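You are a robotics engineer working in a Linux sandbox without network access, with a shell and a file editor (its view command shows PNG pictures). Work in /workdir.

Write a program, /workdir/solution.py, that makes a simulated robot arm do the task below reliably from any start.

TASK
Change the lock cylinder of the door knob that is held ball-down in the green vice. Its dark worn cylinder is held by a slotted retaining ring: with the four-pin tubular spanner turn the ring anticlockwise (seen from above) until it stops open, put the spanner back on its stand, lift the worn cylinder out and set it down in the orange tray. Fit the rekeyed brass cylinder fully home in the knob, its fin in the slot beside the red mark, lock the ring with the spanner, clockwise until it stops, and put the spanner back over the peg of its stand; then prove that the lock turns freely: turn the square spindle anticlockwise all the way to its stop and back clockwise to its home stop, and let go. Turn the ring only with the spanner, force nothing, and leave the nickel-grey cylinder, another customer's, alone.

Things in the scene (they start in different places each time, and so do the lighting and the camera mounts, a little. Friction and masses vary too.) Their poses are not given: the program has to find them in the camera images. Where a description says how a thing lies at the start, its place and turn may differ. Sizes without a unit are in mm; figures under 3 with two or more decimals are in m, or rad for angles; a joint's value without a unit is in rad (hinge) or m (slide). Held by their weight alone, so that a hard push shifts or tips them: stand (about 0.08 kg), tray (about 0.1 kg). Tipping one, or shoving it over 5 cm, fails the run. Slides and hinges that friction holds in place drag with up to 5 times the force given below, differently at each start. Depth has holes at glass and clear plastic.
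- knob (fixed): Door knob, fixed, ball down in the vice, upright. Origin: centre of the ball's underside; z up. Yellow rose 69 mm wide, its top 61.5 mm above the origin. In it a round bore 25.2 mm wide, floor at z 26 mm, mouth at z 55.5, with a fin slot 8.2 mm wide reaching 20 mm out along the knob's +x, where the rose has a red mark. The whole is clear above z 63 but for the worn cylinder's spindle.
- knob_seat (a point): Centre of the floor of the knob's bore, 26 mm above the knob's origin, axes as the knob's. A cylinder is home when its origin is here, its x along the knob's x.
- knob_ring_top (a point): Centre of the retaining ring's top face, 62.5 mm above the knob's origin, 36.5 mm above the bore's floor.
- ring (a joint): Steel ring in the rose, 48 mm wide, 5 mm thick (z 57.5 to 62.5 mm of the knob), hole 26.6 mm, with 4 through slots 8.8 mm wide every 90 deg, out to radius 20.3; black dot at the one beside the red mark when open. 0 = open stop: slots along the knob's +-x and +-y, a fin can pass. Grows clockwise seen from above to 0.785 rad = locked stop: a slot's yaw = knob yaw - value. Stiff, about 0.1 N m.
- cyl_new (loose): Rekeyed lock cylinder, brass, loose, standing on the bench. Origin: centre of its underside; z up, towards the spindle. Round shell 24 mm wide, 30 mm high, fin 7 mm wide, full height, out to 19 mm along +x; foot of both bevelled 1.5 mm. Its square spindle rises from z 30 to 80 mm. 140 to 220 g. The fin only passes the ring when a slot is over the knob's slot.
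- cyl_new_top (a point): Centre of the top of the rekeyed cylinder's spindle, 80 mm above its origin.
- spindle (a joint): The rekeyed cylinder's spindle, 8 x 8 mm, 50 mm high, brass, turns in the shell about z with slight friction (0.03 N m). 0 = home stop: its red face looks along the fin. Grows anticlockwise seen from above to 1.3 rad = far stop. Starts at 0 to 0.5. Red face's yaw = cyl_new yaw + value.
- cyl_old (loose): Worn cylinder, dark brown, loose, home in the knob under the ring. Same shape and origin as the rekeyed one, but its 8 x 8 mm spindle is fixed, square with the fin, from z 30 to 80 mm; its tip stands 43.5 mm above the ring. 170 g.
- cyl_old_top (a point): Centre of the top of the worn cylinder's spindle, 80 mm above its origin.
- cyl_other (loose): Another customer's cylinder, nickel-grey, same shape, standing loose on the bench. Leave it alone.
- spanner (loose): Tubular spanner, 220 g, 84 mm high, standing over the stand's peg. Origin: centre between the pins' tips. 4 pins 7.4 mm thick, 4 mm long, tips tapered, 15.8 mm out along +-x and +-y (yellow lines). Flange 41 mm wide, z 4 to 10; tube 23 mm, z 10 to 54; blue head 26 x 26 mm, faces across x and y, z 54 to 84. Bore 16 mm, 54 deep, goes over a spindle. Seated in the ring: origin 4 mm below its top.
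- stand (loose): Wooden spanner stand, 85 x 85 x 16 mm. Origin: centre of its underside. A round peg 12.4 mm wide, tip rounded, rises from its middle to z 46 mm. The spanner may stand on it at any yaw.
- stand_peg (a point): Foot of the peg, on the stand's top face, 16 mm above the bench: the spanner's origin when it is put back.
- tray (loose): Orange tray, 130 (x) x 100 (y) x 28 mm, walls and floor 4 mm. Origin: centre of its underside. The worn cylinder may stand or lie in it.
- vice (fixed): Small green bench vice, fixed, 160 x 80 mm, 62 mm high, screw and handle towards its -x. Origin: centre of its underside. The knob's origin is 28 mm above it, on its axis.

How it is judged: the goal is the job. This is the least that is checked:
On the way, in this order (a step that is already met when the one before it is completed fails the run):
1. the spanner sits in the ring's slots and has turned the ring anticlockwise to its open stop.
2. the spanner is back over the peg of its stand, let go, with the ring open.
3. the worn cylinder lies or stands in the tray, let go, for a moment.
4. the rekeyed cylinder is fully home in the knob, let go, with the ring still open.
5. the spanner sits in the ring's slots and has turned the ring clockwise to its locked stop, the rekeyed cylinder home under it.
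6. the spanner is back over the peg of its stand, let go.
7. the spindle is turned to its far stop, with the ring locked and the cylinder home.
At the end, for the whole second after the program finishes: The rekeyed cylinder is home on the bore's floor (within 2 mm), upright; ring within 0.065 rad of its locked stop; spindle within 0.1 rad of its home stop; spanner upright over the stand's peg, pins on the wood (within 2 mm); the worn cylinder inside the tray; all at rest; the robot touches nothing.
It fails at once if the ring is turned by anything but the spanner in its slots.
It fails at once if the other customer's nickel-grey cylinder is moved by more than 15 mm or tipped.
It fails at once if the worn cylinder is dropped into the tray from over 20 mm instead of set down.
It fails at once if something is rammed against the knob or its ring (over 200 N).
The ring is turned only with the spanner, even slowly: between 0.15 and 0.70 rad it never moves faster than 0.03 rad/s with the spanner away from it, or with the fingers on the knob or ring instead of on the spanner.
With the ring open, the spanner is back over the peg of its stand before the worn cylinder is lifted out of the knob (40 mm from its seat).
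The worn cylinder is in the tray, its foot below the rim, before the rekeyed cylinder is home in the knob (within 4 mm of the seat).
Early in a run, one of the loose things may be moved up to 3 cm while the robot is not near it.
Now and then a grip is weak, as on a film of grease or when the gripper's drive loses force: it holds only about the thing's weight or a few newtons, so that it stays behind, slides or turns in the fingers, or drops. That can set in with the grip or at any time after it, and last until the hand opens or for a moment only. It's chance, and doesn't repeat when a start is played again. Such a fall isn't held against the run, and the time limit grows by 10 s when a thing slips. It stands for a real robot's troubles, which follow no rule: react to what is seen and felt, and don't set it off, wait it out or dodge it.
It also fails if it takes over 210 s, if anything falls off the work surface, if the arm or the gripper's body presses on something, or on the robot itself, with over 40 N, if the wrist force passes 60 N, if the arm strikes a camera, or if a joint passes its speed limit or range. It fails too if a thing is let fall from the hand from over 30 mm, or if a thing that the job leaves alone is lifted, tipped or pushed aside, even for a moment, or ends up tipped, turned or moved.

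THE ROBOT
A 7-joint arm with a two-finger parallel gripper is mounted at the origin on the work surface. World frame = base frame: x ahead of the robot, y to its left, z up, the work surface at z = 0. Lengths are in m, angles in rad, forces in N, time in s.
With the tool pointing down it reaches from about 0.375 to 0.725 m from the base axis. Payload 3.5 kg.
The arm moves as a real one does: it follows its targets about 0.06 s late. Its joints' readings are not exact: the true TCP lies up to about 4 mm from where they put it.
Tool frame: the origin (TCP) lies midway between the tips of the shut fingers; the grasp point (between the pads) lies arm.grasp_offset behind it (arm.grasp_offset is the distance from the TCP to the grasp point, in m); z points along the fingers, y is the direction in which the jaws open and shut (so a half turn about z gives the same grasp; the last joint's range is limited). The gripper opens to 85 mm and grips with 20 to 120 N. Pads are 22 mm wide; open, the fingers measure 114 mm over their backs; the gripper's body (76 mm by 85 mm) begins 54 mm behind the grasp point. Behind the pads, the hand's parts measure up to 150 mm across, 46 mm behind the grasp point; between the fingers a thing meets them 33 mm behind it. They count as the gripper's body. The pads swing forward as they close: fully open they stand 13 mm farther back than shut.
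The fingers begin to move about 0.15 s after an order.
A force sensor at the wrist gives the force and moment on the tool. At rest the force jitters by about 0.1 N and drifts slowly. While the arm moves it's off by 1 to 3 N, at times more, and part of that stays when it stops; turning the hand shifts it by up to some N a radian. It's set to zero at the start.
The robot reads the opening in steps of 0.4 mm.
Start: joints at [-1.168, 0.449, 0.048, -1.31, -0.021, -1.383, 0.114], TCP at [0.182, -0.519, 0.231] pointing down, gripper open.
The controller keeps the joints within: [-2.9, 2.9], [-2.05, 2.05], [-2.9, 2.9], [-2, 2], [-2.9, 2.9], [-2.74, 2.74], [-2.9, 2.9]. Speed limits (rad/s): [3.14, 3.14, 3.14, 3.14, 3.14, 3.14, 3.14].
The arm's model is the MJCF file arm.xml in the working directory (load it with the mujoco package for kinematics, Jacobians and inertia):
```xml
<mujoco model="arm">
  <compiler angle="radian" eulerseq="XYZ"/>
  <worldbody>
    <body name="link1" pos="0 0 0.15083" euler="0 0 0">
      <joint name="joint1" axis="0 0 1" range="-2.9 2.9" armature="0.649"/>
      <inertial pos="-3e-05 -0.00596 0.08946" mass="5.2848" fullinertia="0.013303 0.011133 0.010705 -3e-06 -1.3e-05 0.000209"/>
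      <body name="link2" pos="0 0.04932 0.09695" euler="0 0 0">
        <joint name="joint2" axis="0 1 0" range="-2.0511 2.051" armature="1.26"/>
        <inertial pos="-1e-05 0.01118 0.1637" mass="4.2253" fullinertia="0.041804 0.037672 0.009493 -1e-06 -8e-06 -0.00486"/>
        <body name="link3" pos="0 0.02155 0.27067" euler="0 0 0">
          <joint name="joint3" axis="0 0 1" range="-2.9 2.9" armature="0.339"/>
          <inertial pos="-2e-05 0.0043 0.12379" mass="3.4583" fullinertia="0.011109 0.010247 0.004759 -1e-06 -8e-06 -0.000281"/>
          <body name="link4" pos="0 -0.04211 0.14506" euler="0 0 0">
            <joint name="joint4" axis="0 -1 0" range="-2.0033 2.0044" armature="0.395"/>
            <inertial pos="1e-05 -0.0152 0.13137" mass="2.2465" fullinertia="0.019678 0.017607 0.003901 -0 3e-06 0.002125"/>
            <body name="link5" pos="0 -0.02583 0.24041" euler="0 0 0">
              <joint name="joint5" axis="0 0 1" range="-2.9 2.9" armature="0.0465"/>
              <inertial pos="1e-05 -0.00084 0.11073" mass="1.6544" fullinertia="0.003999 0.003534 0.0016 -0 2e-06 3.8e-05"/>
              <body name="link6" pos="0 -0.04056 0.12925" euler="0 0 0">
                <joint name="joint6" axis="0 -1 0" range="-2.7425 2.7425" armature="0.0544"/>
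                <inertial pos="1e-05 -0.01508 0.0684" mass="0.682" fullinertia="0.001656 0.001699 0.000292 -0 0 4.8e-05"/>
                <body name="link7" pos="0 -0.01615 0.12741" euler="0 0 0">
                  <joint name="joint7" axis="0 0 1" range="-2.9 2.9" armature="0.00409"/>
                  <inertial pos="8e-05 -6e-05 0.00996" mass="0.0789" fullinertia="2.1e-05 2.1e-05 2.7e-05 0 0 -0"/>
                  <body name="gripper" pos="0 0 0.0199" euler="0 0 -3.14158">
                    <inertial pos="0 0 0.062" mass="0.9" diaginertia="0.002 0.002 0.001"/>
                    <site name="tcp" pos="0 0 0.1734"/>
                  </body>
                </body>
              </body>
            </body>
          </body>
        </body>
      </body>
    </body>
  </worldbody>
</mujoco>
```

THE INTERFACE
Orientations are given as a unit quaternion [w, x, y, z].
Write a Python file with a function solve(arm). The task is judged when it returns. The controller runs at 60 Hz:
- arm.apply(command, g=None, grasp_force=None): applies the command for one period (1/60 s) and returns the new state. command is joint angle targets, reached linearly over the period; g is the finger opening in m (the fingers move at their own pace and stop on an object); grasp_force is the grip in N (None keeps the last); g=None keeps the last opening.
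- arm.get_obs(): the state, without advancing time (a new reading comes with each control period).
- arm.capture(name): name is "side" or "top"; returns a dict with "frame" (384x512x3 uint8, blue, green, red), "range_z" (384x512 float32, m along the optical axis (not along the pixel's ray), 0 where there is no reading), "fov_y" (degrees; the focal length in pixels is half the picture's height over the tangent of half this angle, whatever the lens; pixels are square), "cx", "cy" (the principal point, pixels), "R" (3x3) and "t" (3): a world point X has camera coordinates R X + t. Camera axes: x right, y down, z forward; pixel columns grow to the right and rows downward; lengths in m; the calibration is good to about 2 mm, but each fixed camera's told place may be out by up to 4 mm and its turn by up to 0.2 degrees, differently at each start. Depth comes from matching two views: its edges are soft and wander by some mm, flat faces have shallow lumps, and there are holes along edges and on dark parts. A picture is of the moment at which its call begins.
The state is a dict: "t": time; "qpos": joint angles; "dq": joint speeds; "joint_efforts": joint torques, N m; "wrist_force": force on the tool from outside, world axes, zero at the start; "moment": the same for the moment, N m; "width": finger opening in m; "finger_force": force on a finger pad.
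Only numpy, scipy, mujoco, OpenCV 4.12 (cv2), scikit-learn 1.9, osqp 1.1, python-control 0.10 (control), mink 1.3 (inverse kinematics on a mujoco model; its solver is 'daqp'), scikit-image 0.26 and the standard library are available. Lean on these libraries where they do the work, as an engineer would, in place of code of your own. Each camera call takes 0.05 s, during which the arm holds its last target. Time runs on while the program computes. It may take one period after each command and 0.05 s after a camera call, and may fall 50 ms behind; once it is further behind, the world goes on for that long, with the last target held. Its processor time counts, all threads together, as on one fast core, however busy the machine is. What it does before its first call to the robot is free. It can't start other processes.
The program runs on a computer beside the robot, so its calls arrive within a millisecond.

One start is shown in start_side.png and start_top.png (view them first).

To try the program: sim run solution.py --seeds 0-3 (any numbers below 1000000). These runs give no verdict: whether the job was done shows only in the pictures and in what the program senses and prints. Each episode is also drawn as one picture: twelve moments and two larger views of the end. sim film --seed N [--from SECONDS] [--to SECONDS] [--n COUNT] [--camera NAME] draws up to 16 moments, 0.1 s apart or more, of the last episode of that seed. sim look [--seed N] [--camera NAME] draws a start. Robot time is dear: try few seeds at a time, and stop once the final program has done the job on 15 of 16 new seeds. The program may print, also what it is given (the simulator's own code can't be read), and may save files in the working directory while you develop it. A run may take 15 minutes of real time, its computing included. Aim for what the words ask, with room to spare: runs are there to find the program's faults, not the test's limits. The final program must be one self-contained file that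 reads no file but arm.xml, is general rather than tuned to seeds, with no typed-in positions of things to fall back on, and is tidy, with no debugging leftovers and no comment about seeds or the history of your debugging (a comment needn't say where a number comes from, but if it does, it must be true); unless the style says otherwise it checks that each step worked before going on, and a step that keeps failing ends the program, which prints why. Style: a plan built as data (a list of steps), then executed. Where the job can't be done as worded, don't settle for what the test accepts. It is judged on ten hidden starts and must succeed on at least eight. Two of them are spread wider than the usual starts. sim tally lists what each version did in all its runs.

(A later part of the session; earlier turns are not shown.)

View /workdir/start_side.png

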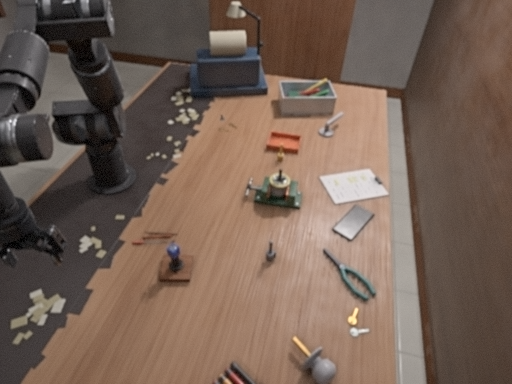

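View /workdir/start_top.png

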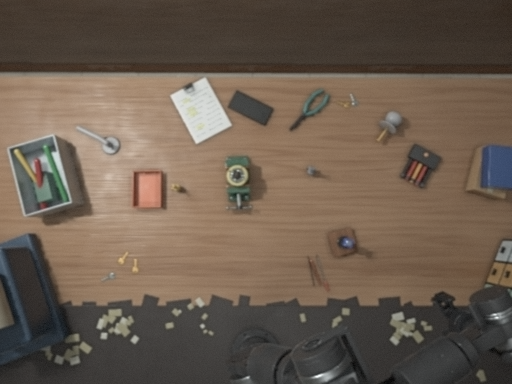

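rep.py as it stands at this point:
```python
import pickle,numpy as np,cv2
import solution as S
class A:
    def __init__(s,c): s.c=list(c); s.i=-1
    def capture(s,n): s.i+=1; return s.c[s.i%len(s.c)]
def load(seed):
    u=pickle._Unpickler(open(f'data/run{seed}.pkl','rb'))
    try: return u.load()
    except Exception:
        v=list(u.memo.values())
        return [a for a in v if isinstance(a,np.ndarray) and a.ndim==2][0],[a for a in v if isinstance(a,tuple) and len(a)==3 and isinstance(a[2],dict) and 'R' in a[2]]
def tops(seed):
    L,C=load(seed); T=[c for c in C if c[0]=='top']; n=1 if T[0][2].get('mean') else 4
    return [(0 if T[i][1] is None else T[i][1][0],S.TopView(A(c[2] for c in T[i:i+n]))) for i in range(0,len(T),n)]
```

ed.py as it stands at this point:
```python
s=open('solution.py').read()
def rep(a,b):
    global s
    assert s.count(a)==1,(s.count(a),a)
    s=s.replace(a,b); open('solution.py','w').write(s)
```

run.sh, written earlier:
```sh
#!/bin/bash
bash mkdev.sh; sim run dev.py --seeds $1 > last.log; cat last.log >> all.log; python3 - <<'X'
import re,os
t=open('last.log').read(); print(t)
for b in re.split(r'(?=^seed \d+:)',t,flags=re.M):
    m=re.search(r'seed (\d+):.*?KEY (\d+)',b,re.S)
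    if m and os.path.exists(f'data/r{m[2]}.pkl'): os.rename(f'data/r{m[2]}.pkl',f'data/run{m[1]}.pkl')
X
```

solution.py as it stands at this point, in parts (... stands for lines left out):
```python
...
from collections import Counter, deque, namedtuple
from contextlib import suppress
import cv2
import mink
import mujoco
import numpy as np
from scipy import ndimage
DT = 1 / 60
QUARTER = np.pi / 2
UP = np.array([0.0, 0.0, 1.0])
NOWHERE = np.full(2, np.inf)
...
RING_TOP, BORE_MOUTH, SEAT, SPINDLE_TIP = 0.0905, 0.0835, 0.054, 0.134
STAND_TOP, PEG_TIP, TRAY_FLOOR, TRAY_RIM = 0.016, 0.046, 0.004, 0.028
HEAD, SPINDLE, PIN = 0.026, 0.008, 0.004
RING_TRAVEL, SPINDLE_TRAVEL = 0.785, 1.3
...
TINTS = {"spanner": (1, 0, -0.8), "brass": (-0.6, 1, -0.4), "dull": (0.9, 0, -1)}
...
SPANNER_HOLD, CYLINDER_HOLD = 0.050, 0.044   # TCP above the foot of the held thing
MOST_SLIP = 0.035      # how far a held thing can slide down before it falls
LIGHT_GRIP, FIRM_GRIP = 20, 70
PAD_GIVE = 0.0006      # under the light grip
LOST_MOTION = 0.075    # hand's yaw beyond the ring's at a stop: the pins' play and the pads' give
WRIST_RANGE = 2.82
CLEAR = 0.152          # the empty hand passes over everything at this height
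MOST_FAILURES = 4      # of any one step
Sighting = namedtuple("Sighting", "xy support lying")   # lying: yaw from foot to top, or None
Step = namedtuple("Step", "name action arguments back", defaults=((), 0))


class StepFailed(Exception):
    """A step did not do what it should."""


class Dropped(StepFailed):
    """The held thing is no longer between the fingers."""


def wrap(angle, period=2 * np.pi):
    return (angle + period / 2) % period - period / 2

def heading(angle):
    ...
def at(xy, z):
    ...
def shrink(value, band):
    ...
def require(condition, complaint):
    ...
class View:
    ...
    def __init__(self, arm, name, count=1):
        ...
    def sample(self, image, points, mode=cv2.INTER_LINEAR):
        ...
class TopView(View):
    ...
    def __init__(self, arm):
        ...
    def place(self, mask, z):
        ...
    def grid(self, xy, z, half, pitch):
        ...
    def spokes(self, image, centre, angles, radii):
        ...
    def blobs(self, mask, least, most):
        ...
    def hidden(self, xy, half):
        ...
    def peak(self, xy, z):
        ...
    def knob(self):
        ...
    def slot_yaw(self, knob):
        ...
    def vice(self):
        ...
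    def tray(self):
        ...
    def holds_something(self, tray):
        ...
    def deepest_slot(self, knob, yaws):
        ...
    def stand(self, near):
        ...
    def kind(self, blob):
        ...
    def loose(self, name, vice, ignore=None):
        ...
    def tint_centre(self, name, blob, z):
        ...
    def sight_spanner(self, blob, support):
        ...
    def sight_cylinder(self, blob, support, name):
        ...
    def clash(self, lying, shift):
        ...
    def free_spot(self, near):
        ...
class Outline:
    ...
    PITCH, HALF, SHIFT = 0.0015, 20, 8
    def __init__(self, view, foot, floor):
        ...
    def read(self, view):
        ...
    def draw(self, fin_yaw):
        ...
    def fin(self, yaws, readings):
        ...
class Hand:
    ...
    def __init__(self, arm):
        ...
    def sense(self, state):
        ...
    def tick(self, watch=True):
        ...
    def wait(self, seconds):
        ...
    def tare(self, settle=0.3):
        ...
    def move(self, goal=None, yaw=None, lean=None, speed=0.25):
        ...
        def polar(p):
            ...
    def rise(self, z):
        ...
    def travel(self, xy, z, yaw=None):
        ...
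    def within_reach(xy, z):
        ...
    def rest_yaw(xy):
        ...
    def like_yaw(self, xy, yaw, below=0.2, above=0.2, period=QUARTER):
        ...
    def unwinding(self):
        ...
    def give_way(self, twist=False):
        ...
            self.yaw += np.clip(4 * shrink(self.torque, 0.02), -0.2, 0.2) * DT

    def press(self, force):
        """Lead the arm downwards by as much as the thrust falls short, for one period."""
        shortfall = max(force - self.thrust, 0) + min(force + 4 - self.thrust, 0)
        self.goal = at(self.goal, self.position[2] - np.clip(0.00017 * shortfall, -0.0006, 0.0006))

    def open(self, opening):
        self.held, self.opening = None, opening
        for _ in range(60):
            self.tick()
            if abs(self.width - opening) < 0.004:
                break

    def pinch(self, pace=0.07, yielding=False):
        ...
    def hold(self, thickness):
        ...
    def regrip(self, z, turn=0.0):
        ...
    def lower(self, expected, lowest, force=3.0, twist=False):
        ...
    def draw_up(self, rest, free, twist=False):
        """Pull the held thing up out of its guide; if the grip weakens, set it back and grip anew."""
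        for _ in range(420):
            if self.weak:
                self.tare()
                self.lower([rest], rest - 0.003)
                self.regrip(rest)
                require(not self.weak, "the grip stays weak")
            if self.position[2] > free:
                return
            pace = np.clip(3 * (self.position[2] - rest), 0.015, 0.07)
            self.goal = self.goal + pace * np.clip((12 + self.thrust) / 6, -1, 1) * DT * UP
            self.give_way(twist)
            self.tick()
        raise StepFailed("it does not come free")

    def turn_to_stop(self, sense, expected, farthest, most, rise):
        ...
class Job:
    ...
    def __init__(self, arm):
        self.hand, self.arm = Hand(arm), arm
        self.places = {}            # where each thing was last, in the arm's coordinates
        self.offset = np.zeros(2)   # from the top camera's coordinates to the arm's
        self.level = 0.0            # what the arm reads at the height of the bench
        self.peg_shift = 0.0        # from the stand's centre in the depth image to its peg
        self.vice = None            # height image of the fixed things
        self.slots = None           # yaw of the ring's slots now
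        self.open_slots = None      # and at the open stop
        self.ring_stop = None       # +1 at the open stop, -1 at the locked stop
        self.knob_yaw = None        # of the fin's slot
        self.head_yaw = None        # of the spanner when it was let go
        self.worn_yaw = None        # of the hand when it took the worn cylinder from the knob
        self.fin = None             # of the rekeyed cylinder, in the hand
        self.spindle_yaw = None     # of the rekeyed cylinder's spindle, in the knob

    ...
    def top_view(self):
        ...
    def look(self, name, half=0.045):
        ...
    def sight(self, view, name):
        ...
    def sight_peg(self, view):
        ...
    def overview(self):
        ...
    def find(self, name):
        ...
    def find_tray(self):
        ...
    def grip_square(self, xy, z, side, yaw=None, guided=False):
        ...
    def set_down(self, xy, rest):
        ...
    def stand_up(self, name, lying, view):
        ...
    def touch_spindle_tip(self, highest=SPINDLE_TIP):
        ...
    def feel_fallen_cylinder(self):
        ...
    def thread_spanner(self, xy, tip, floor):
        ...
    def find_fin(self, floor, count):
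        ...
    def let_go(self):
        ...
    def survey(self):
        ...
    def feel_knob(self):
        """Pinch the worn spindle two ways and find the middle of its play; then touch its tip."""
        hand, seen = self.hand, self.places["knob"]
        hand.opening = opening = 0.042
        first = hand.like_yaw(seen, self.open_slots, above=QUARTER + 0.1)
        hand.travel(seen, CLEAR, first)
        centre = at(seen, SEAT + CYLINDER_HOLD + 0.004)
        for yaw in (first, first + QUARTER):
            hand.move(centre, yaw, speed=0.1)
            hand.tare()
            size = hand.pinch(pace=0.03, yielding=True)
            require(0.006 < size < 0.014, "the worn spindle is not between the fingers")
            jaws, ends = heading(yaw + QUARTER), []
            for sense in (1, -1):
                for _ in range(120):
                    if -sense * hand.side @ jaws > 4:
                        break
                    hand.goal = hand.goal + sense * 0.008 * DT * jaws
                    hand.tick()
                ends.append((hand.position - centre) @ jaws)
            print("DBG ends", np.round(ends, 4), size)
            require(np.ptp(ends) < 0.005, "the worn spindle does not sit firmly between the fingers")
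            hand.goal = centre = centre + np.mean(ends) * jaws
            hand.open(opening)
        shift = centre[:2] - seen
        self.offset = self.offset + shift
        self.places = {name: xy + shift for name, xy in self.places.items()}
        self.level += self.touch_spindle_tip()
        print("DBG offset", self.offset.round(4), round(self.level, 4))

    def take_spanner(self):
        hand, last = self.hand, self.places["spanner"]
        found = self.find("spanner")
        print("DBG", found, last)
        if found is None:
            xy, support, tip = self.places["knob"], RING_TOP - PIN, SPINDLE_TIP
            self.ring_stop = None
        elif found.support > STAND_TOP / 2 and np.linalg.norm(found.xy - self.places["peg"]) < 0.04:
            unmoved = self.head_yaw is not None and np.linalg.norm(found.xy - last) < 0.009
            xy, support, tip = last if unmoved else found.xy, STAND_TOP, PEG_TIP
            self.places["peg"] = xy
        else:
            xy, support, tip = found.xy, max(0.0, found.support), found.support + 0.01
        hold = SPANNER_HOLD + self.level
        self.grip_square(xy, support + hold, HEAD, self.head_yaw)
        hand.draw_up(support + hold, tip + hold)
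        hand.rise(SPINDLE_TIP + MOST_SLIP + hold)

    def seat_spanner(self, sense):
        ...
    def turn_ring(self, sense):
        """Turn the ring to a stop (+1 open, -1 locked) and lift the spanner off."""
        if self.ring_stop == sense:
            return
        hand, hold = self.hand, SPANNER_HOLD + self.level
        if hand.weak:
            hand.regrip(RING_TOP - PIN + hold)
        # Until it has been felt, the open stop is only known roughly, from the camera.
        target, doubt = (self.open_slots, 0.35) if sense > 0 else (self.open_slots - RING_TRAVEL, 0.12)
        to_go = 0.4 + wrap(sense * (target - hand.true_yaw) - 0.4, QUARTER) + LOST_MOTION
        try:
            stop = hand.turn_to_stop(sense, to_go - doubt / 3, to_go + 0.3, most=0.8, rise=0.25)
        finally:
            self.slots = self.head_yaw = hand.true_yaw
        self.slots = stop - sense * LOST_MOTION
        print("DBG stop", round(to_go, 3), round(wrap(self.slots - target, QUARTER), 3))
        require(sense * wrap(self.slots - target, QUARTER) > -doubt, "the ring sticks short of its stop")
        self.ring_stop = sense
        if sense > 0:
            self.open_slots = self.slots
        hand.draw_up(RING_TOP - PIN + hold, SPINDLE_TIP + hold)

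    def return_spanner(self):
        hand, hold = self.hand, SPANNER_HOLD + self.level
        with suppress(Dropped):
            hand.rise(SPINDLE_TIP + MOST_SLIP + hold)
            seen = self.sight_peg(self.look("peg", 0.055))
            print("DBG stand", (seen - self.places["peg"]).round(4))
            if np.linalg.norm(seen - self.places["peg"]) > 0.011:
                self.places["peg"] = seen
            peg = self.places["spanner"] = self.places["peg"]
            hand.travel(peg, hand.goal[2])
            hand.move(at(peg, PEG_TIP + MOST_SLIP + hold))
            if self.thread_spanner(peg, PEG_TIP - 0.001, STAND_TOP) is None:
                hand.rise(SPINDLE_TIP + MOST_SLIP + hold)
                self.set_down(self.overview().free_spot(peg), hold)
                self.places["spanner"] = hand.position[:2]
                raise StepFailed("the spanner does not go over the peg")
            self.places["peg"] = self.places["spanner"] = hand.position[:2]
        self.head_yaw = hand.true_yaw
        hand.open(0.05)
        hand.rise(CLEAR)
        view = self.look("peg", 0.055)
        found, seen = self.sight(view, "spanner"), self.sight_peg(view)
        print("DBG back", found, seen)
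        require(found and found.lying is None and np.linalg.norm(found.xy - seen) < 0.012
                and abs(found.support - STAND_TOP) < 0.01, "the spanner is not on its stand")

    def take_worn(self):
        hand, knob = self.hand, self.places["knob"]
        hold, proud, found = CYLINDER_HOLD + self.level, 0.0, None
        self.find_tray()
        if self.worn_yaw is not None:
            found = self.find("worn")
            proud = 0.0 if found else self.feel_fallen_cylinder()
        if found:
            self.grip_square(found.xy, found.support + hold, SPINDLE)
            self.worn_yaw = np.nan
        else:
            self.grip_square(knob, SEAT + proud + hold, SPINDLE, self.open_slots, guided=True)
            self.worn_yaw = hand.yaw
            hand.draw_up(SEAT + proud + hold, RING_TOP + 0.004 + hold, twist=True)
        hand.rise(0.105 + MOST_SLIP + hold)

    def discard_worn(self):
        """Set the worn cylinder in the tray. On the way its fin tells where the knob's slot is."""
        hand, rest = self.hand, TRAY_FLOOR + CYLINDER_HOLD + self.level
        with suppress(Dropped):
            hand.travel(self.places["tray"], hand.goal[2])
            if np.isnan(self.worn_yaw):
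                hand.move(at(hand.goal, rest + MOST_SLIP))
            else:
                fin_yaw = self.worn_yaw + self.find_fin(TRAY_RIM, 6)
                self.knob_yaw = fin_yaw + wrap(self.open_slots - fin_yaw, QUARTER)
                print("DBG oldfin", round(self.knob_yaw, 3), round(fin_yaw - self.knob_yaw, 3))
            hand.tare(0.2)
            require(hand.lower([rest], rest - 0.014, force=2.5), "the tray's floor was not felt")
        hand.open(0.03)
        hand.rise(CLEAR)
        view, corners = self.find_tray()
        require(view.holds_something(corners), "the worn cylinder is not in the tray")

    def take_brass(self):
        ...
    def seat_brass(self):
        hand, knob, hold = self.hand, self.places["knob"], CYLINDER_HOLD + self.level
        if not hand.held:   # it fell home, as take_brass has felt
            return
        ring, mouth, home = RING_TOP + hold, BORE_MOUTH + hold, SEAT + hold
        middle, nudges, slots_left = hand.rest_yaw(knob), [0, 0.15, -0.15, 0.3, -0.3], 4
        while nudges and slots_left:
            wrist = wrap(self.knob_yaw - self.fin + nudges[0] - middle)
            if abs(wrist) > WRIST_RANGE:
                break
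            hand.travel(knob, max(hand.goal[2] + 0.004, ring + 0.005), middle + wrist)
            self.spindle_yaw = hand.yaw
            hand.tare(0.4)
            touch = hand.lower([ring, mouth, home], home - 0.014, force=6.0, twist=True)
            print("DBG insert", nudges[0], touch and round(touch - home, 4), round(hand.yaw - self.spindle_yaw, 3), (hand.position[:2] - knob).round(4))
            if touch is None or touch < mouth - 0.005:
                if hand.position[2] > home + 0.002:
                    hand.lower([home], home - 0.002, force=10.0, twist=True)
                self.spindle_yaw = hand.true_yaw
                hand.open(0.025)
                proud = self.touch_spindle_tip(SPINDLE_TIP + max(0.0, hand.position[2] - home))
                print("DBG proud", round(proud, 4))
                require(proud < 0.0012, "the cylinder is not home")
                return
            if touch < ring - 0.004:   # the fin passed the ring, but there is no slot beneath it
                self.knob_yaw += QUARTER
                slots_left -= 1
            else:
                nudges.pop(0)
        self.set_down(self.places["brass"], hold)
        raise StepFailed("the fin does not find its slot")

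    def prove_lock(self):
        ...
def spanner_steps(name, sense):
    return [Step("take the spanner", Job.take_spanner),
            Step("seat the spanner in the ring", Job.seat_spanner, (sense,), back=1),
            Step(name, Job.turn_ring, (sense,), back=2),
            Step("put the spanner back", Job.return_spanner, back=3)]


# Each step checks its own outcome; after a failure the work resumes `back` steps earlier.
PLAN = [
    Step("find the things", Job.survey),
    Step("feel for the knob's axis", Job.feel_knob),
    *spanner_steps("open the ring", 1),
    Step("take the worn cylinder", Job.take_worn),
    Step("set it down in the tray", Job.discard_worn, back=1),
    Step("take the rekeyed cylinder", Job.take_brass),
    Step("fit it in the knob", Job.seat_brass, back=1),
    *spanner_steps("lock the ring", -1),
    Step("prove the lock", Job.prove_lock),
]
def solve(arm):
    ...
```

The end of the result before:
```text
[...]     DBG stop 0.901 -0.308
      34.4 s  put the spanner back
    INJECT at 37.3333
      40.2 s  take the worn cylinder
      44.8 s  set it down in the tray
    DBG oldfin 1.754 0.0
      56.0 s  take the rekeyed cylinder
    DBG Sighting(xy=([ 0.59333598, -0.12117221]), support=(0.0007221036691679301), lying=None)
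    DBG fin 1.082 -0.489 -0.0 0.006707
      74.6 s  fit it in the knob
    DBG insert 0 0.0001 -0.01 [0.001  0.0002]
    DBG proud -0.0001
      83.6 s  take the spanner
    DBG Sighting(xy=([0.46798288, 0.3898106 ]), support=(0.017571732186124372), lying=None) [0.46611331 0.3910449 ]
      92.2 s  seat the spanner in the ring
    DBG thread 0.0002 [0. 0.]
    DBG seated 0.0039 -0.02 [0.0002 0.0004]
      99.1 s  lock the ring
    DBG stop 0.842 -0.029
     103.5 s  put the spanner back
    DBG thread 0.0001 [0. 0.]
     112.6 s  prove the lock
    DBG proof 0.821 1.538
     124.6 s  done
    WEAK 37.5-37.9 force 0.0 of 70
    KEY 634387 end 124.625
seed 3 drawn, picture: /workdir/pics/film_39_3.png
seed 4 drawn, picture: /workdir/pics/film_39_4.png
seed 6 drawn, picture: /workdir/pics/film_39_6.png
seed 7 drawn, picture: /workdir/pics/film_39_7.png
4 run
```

```bash
cd /workdir; cat > chk.py <<'E'
from rep import *
import sys
for s in map(int,sys.argv[1:]):
    L,C=load(s); V=tops(s); vice=V[0][1].vice(); g=next(V[0][1].loose('dull',vice)).xy; o=[]
    for t,v in V:
        if not v.hidden(g,.02):
            c=[x for x in v.loose('dull',vice) if np.linalg.norm(x.xy-g)<.04]
            o.append('%d:%s'%(t,'%.0f'%(1e3*np.linalg.norm(c[0].xy-g)) if c else '-'))
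    print(s,'torque %.2f %.2f'%(L[:,14].min(),L[:,14].max()),'grey',*o)
E
python3 chk.py 0 3 4 6 7; sim film --seed 3 --from 31 --to 60 --n 16
```

View /workdir/pics/film_39_4.png

```text
0 torque -0.75 0.77 grey 0:0 13:1 35:0 41:0 58:0 76:0 102:1 122:0 129:0
3 torque -0.40 0.40 grey 0:0 29:39 30:39 30:40 31:39 31:40 83:0 85:0 85:0 99:0 158:0 159:0
4 torque -0.63 0.63 grey 0:0 13:1 38:1 45:1 46:1 46:1 53:1 54:1 55:1 55:1 57:1 58:1 98:1 99:1 99:1 101:1 101:1 127:1 148:1 155:1 156:1
6 torque -0.61 0.57 grey 0:0 13:1 33:1 40:1 41:1 41:1 55:1 56:1 56:1 79:1 80:2 110:1 130:1 136:2 138:1
7 torque -1.01 0.64 grey 0:0 38:0 54:0 111:0
picture: /workdir/pics/part_0_3.png
```

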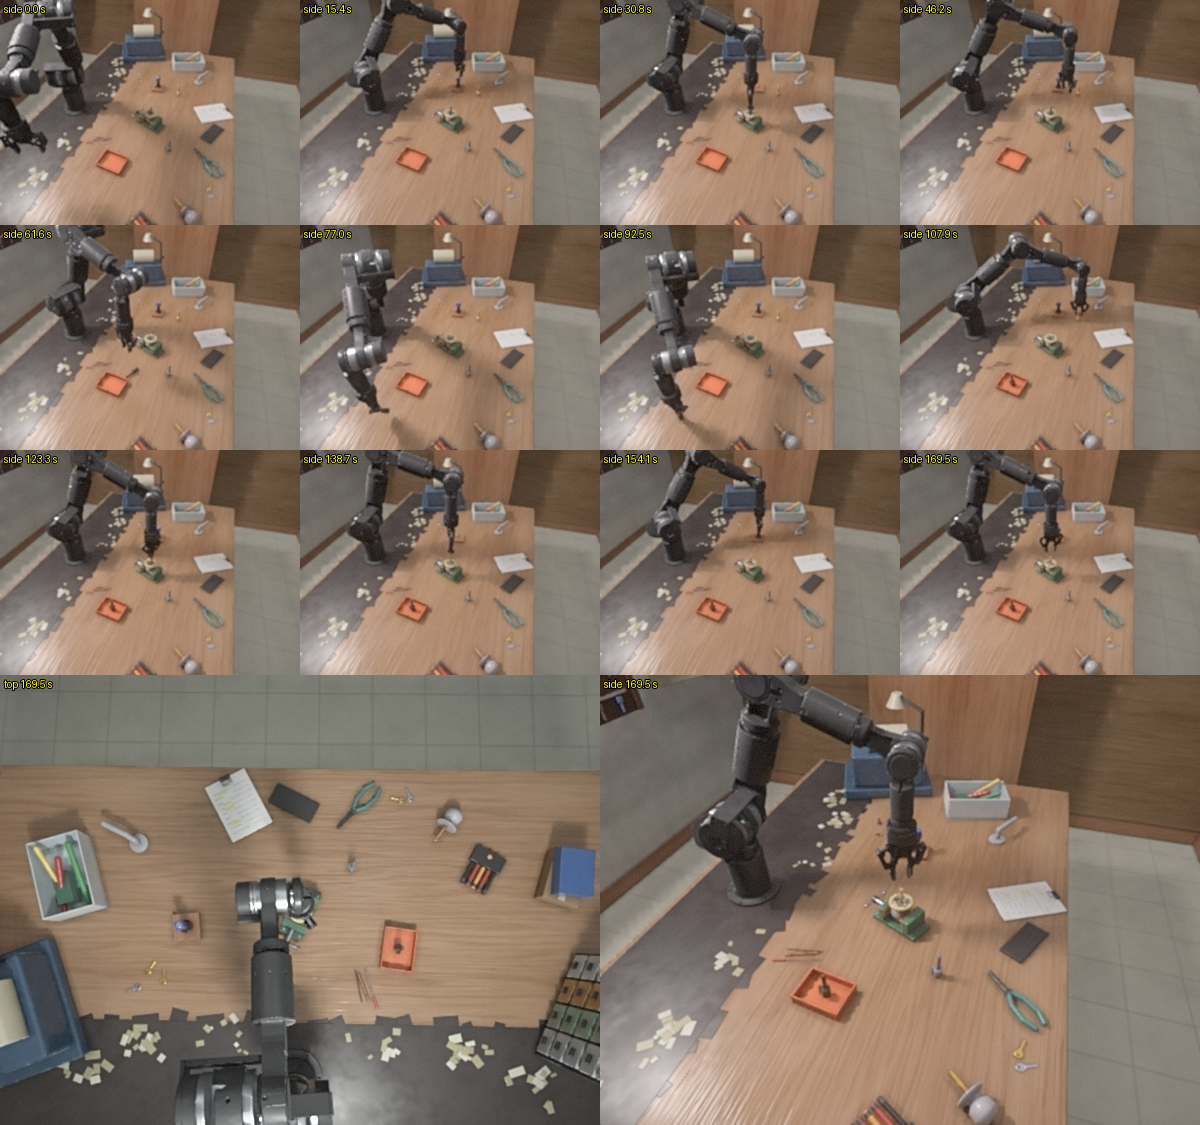

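```bash
cd /workdir; python3 - <<'E'
from ed import rep
rep('''        # Until it has been felt, the open stop is only known roughly, from the camera.
        target, doubt = (self.open_slots, 0.35) if''','''        # The ring need not start fully locked, so its open stop may come well before it is expected.
        target, doubt = (self.open_slots, 0.7) if''')
rep("to_go - doubt / 3, to_go + 0.3","to_go - doubt / 2, to_go + 0.35")
rep('''        self.knob_yaw = None  ''','''        self.stowed = True          # whether the spanner is on its stand
        self.knob_yaw = None  ''')
rep('''    def take_spanner(self):
        hand, last = self.hand, self.places["spanner"]
''','''    def take_spanner(self, sense):
        if self.ring_stop == sense and self.stowed:
            return
        hand, last, self.stowed = self.hand, self.places["spanner"], False
''')
rep('Job.take_spanner),','Job.take_spanner, (sense,)),')
rep('''    def return_spanner(self):
''','''    def return_spanner(self):
        if self.stowed:
            return
''')
rep('''"the spanner is not on its stand")
''','''"the spanner is not on its stand")
        self.stowed = True
''')
rep('Job.take_worn),','Job.take_worn, back=4),')
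rep('''class Dropped(''','''class Stuck(StepFailed):
    """The held thing does not come out of its guide."""


class Dropped(''')
rep('raise StepFailed("it does not come free")','raise Stuck("it does not come free")')
rep('''        if self.worn_yaw is not None:
            found''','''        if self.worn_moved:
            found''')
rep('''            self.worn_yaw = np.nan
''','''            self.worn_yaw = None
''')
rep('''            self.worn_yaw = hand.yaw
            hand.draw_up(SEAT + proud + hold, RING_TOP + 0.004 + hold, twist=True)
''','''            self.worn_yaw, self.worn_moved = hand.yaw, True
            try:
                hand.draw_up(SEAT + proud + hold, RING_TOP + 0.004 + hold, twist=True)
            except Stuck:
                self.ring_stop = None   # so the ring is opened again
                raise
''')
rep("if np.isnan(self.worn_yaw):","if self.worn_yaw is None:")
rep('''        self.worn_yaw = None        #''','''        self.worn_moved = False
        self.worn_yaw = None        #''')
rep('''            hand.travel(knob, max(hand.goal[2] + 0.004, ring + 0.005), middle + wrist)
''','''            hand.travel(knob, hand.goal[2], middle + wrist)
''')
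rep('''            if touch < ring - 0.004: ''','''            hand.rise(max(touch, ring) + 0.005)
            if touch < ring - 0.004: ''')
old=open('solution.py').read(); a=old.index("        for yaw in (first, first + QUARTER):"); b=old.index("        shift = centre[:2] - seen")
rep(old[a:b],'''        yaws = [first, first + QUARTER]
        for _ in range(5):
            hand.move(centre, yaws[0], speed=0.1)
            hand.tare()
            size = hand.pinch(pace=0.03, yielding=True)
            require(0.006 < size < 0.014, "the worn spindle is not between the fingers")
            jaws = heading(hand.yaw + QUARTER)
            ends = [(hand.push(sense * jaws) - centre) @ jaws for sense in (1, -1)]
            print("DBG ends", np.round(ends, 4), size)
            if np.ptp(ends) < 0.0035 and not hand.weak:
                yaws.pop(0)
            hand.goal = centre = centre + np.mean(ends) * jaws
            hand.open(opening)
            if not yaws:
                break
        require(not yaws, "the worn spindle does not sit firmly between the fingers")
''')
rep('''    def open(self, opening):''','''    def push(self, direction, force=4.0):
        """Creep sideways until this force resists, and return where that is."""
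        for _ in range(120):
            if -self.side @ direction > force:
                break
            self.goal = self.goal + 0.008 * DT * direction
            self.tick()
        return self.position

    def open(self, opening):''')
E
INJECT="{'634341':[('seat the spanner',2.6),('fit it in',0.45)],'590881':[('put the spanner',0.0),('fit it in',2.2)],'306248':[('take the worn',3.6),('fit it in',0.6)],'028283':[('put the spanner',1.5),('prove',5.0)]}" bash run.sh 8-11 | grep -v -E "DBG (pinch|ends|back|stand)"
```

```text
seed 8: ran (188.93 s, 0.15 s of it while the program computed)
  peaks (forces smoothed over 0.04 s; joint_speed as a share of its limit): {'wrist_N': 13.06, 'joint_speed': 0.81}
  printed:
       0.0 s  find the things
       0.0 s  feel for the knob's axis
    DBG offset [0.0025 0.0032] 0.0003
      14.5 s  take the spanner
    DBG Sighting(xy=([0.52396948, 0.40327957]), support=(0.015260502883961496), lying=None) [0.52410092 0.40502361]
      23.0 s  seat the spanner in the ring
    INJECT at 25.591700000000003
      26.1 s  failed: it slipped out of the fingers
      26.8 s  take the spanner
    DBG None [0.52396948 0.40327957]
      41.9 s  seat the spanner in the ring
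    DBG thread 0.0001 [ 0. -0.]
    DBG seated 0.004 0.089 [-0.      0.0002]
      47.1 s  open the ring
    DBG stop 0.773 -0.167
      51.8 s  put the spanner back
    DBG thread -0.0001 [-0.0001  0.0001]
      61.0 s  take the worn cylinder
      66.0 s  set it down in the tray
    DBG oldfin 5.791 0.035
      76.7 s  take the rekeyed cylinder
    DBG Sighting(xy=([ 0.5945453 , -0.22386293]), support=0.0, lying=None)
    DBG fin 0.035 0.035 0.0 0.006707
      90.8 s  fit it in the knob
    INJECT at 91.22500000000001
      93.1 s  failed: it slipped out of the fingers
      94.0 s  take the rekeyed cylinder
    DBG lying Sighting(xy=([ 0.53420711, -0.08604861]), support=(0.0021722580955696306), lying=(1.9198621771937625)) 0.0 [0.4  0.21]
    DBG Sighting(xy=([0.40443696, 0.20337773]), support=0.0, lying=None)
    DBG fin 1.501 -0.07 0.0 0.006707
     136.5 s  fit it in the knob
    DBG insert 0 0.0002 0.0 [ 0. -0.]
    DBG proud -0.0
     146.4 s  take the spanner
    DBG Sighting(xy=([0.52687144, 0.4024353 ]), support=(0.01693012809503594), lying=None) [0.52388453 0.40342011]
     155.0 s  seat the spanner in the ring
    DBG thread 0.0002 [0. 0.]
    DBG seated 0.0039 -0.061 [0.0004 0.0004]
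     161.9 s  lock the ring
    DBG stop 0.8 -0.032
     166.3 s  put the spanner back
    DBG thread 0.0001 [ 0. -0.]
     175.5 s  prove the lock
    DBG proof 1.23 1.547
     187.6 s  done
    WEAK 25.8-26.1 force 0.0 of 70
    WEAK 91.4-91.7 force 0.0 of 70
    KEY 634341 end 187.5583
seed 9: ran (140.61 s, 0.28 s of it while the program computed)
  peaks (forces smoothed over 0.04 s; joint_speed as a share of its limit): {'wrist_N': 16.96, 'joint_speed': 0.81}
  printed:
       0.0 s  find the things
       0.0 s  feel for the knob's axis
    DBG offset [-0.0022 -0.0004] 0.0003
      13.3 s  take the spanner
    DBG Sighting(xy=([ 0.42372871, -0.22807018]), support=(0.016311819562959184), lying=None) [ 0.42380028 -0.2283053 ]
      26.9 s  seat the spanner in the ring
    DBG thread 0.0002 [0. 0.]
    DBG seated 0.0039 0.14 [-0.0002 -0.0004]
      33.4 s  open the ring
    DBG stop 0.721 0.023
      39.2 s  put the spanner back
    INJECT at 39.2083
      40.2 s  failed: the spanner is not on its stand
      41.0 s  take the spanner
    DBG None [ 0.42372871 -0.22807018]
      51.4 s  seat the spanner in the ring
    DBG thread 0.0001 [0. 0.]
    DBG seated 0.004 0.064 [-0.     -0.0001]
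      56.7 s  open the ring
    DBG stop 0.011 0.039
      59.2 s  put the spanner back
    DBG thread -0.0 [ 0. -0.]
      67.9 s  take the worn cylinder
      74.0 s  set it down in the tray
    DBG oldfin 2.961 -0.07
      84.1 s  take the rekeyed cylinder
    DBG Sighting(xy=([ 0.62350061, -0.26109295]), support=0.0, lying=None)
    DBG fin 4.608 -0.105 -0.0 0.006707
     100.4 s  fit it in the knob
    INJECT at 102.61670000000001
     103.2 s  failed: it slipped out of the fingers
     104.0 s  take the rekeyed cylinder
    DBG lying Sighting(xy=([0.47889186, 0.16310109]), support=(0.003277675160408141), lying=(6.021385919380437)) -0.043 [ 0.6  -0.08]
     111.5 s  failed: the fallen part is not between the fingers
     113.0 s  take the rekeyed cylinder
    DBG lying Sighting(xy=([0.47852871, 0.16334473]), support=(0.003507332386275392), lying=(6.021385919380437)) -0.043 [ 0.6  -0.08]
     120.3 s  failed: the fallen part is not between the fingers
     121.8 s  take the rekeyed cylinder
    DBG lying Sighting(xy=([0.47891463, 0.16310219]), support=(0.003092341629974518), lying=(6.021385919380437)) -0.043 [ 0.59 -0.08]
     129.0 s  failed: the fallen part is not between the fingers
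     130.5 s  take the rekeyed cylinder
    DBG lying Sighting(xy=([0.47893424, 0.16317569]), support=(0.003081534457337679), lying=(6.021385919380437)) -0.043 [ 0.59 -0.08]
     137.8 s  failed: the fallen part is not between the fingers
    Giving up: 'take the rekeyed cylinder' failed 4 times, the last because the fallen part is not between the fingers.
    WEAK 22.0-23.2 force 28.1 of 70
    WEAK 39.4-39.7 force 0.0 of 70
    WEAK 102.8-103.1 force 0.0 of 70
    KEY 590881 end 139.2333
seed 10: ran (187.89 s, 0.28 s of it while the program computed)
  peaks (forces smoothed over 0.04 s; joint_speed as a share of its limit): {'wrist_N': 21.66, 'joint_speed': 0.85}
  printed:
       0.0 s  find the things
       0.0 s  feel for the knob's axis
    DBG offset [0.0034 0.001 ] 0.0003
      13.5 s  take the spanner
    DBG Sighting(xy=([0.54517456, 0.36198116]), support=(0.017950443914654585), lying=None) [0.54530599 0.36232714]
      24.6 s  seat the spanner in the ring
    DBG thread 0.0001 [0. 0.]
    DBG seated 0.0039 -0.109 [-0.0002  0.0004]
      32.0 s  open the ring
    DBG stop 0.969 -0.29
      36.1 s  put the spanner back
    DBG thread 0.0 [ 0. -0.]
      45.4 s  take the worn cylinder
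    INJECT at 49.0
      53.4 s  failed: the grip stays weak
      56.6 s  take the spanner
      56.6 s  seat the spanner in the ring
      56.6 s  open the ring
      56.6 s  put the spanner back
      56.6 s  take the worn cylinder
      69.9 s  set it down in the tray
    DBG oldfin 1.808 0.0
      80.5 s  take the rekeyed cylinder
    DBG Sighting(xy=([ 0.53832733, -0.27090863]), support=0.0, lying=None)
    DBG fin 1.466 -0.105 -0.0 0.006707
      94.7 s  fit it in the knob
    INJECT at 95.2667
      96.3 s  failed: it slipped out of the fingers
      97.2 s  take the rekeyed cylinder
    DBG lying Sighting(xy=([ 0.59524347, -0.08906111]), support=(0.002630254986737541), lying=(1.2217304763960306)) -0.043 [0.45 0.17]
    DBG Sighting(xy=([0.43355426, 0.20216723]), support=0.0, lying=None)
    DBG fin 1.292 -0.279 0.0 0.006707
     136.1 s  fit it in the knob
    DBG insert 0 0.0001 -0.051 [ 0.0008 -0.0001]
    DBG proud -0.0001
     145.4 s  take the spanner
    DBG Sighting(xy=([0.54880428, 0.36147034]), support=(0.016481362296768526), lying=None) [0.54517914 0.36197775]
     154.2 s  seat the spanner in the ring
    DBG thread 0.0002 [0. 0.]
    DBG seated 0.0039 -0.058 [ 0.0003 -0.0002]
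     161.1 s  lock the ring
    DBG stop 0.803 -0.011
     165.4 s  put the spanner back
    DBG thread 0.0001 [ 0. -0.]
     174.7 s  prove the lock
    DBG proof 1.073 1.527
     186.5 s  done
    WEAK 19.9-20.9 force 4.7 of 70
    WEAK 49.2-49.4 force 0.0 of 70
    WEAK 53.2-55.3 force 12.5 of 70
    WEAK 95.5-95.7 force 0.0 of 70
    KEY 306248 end 186.5
seed 11: ran (190.52 s, 0.12 s of it while the program computed)
  peaks (forces smoothed over 0.04 s; joint_speed as a share of its limit): {'wrist_N': 15.48, 'joint_speed': 0.76}
  printed:
       0.0 s  find the things
       0.0 s  feel for the knob's axis
    DBG offset [0.0082 0.0021] 0.0003
      13.2 s  take the spanner
    DBG Sighting(xy=([0.38814843, 0.20873586]), support=(0.016908324240851008), lying=None) [0.38821242 0.20856164]
      23.4 s  seat the spanner in the ring
    DBG thread 0.0002 [0. 0.]
    DBG seated 0.004 0.009 [ 0.0002 -0.0005]
      30.3 s  open the ring
    DBG stop 0.851 -0.038
      36.0 s  put the spanner back
    INJECT at 37.4667
      41.0 s  failed: the spanner is not on its stand
      41.8 s  take the spanner
    DBG lying Sighting(xy=([0.46257362, 0.22414848]), support=(1.5391937089444794e-05), lying=(1.8946689145085904)) -0.043 [0.52 0.39]
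    DBG Sighting(xy=([0.49777912, 0.41475383]), support=0.0, lying=None) [0.38814843 0.20873586]
      85.6 s  seat the spanner in the ring
      85.6 s  open the ring
      85.6 s  put the spanner back
    DBG thread 0.0002 [-0.      0.0001]
      93.5 s  take the worn cylinder
      98.4 s  set it down in the tray
    DBG oldfin 3.513 0.07
     109.1 s  take the rekeyed cylinder
    DBG Sighting(xy=([0.52928904, 0.09206581]), support=(0.0006268003084733585), lying=None)
    DBG fin 2.897 -0.244 0.0001 0.006707
     128.9 s  fit it in the knob
    DBG insert 0 0.0001 -0.065 [0.0001 0.0002]
    DBG proud -0.0
     138.7 s  take the spanner
    DBG Sighting(xy=([0.38885481, 0.20615789]), support=(0.014266098949816675), lying=None) [0.38811969 0.20882399]
     147.2 s  seat the spanner in the ring
    DBG thread 0.0002 [ 0. -0.]
    DBG seated 0.0039 -0.014 [-0.0001 -0.0007]
     154.1 s  lock the ring
    DBG stop 0.846 -0.054
     158.7 s  put the spanner back
    DBG thread 0.0001 [ 0.     -0.0001]
     167.4 s  prove the lock
    INJECT at 172.45
     172.7 s  failed: it turns in the fingers
     174.4 s  prove the lock
    DBG proof -0.079 1.583
     189.2 s  done
    WEAK 37.6-38.0 force 0.0 of 70
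    WEAK 172.6-172.9 force 0.0 of 70
    KEY 028283 end 189.1667
seed 8 drawn, picture: /workdir/pics/film_43_8.png
seed 9 drawn, picture: /workdir/pics/film_43_9.png
seed 10 drawn, picture: /workdir/pics/film_43_10.png
seed 11 drawn, picture: /workdir/pics/film_43_11.png
4 run
```

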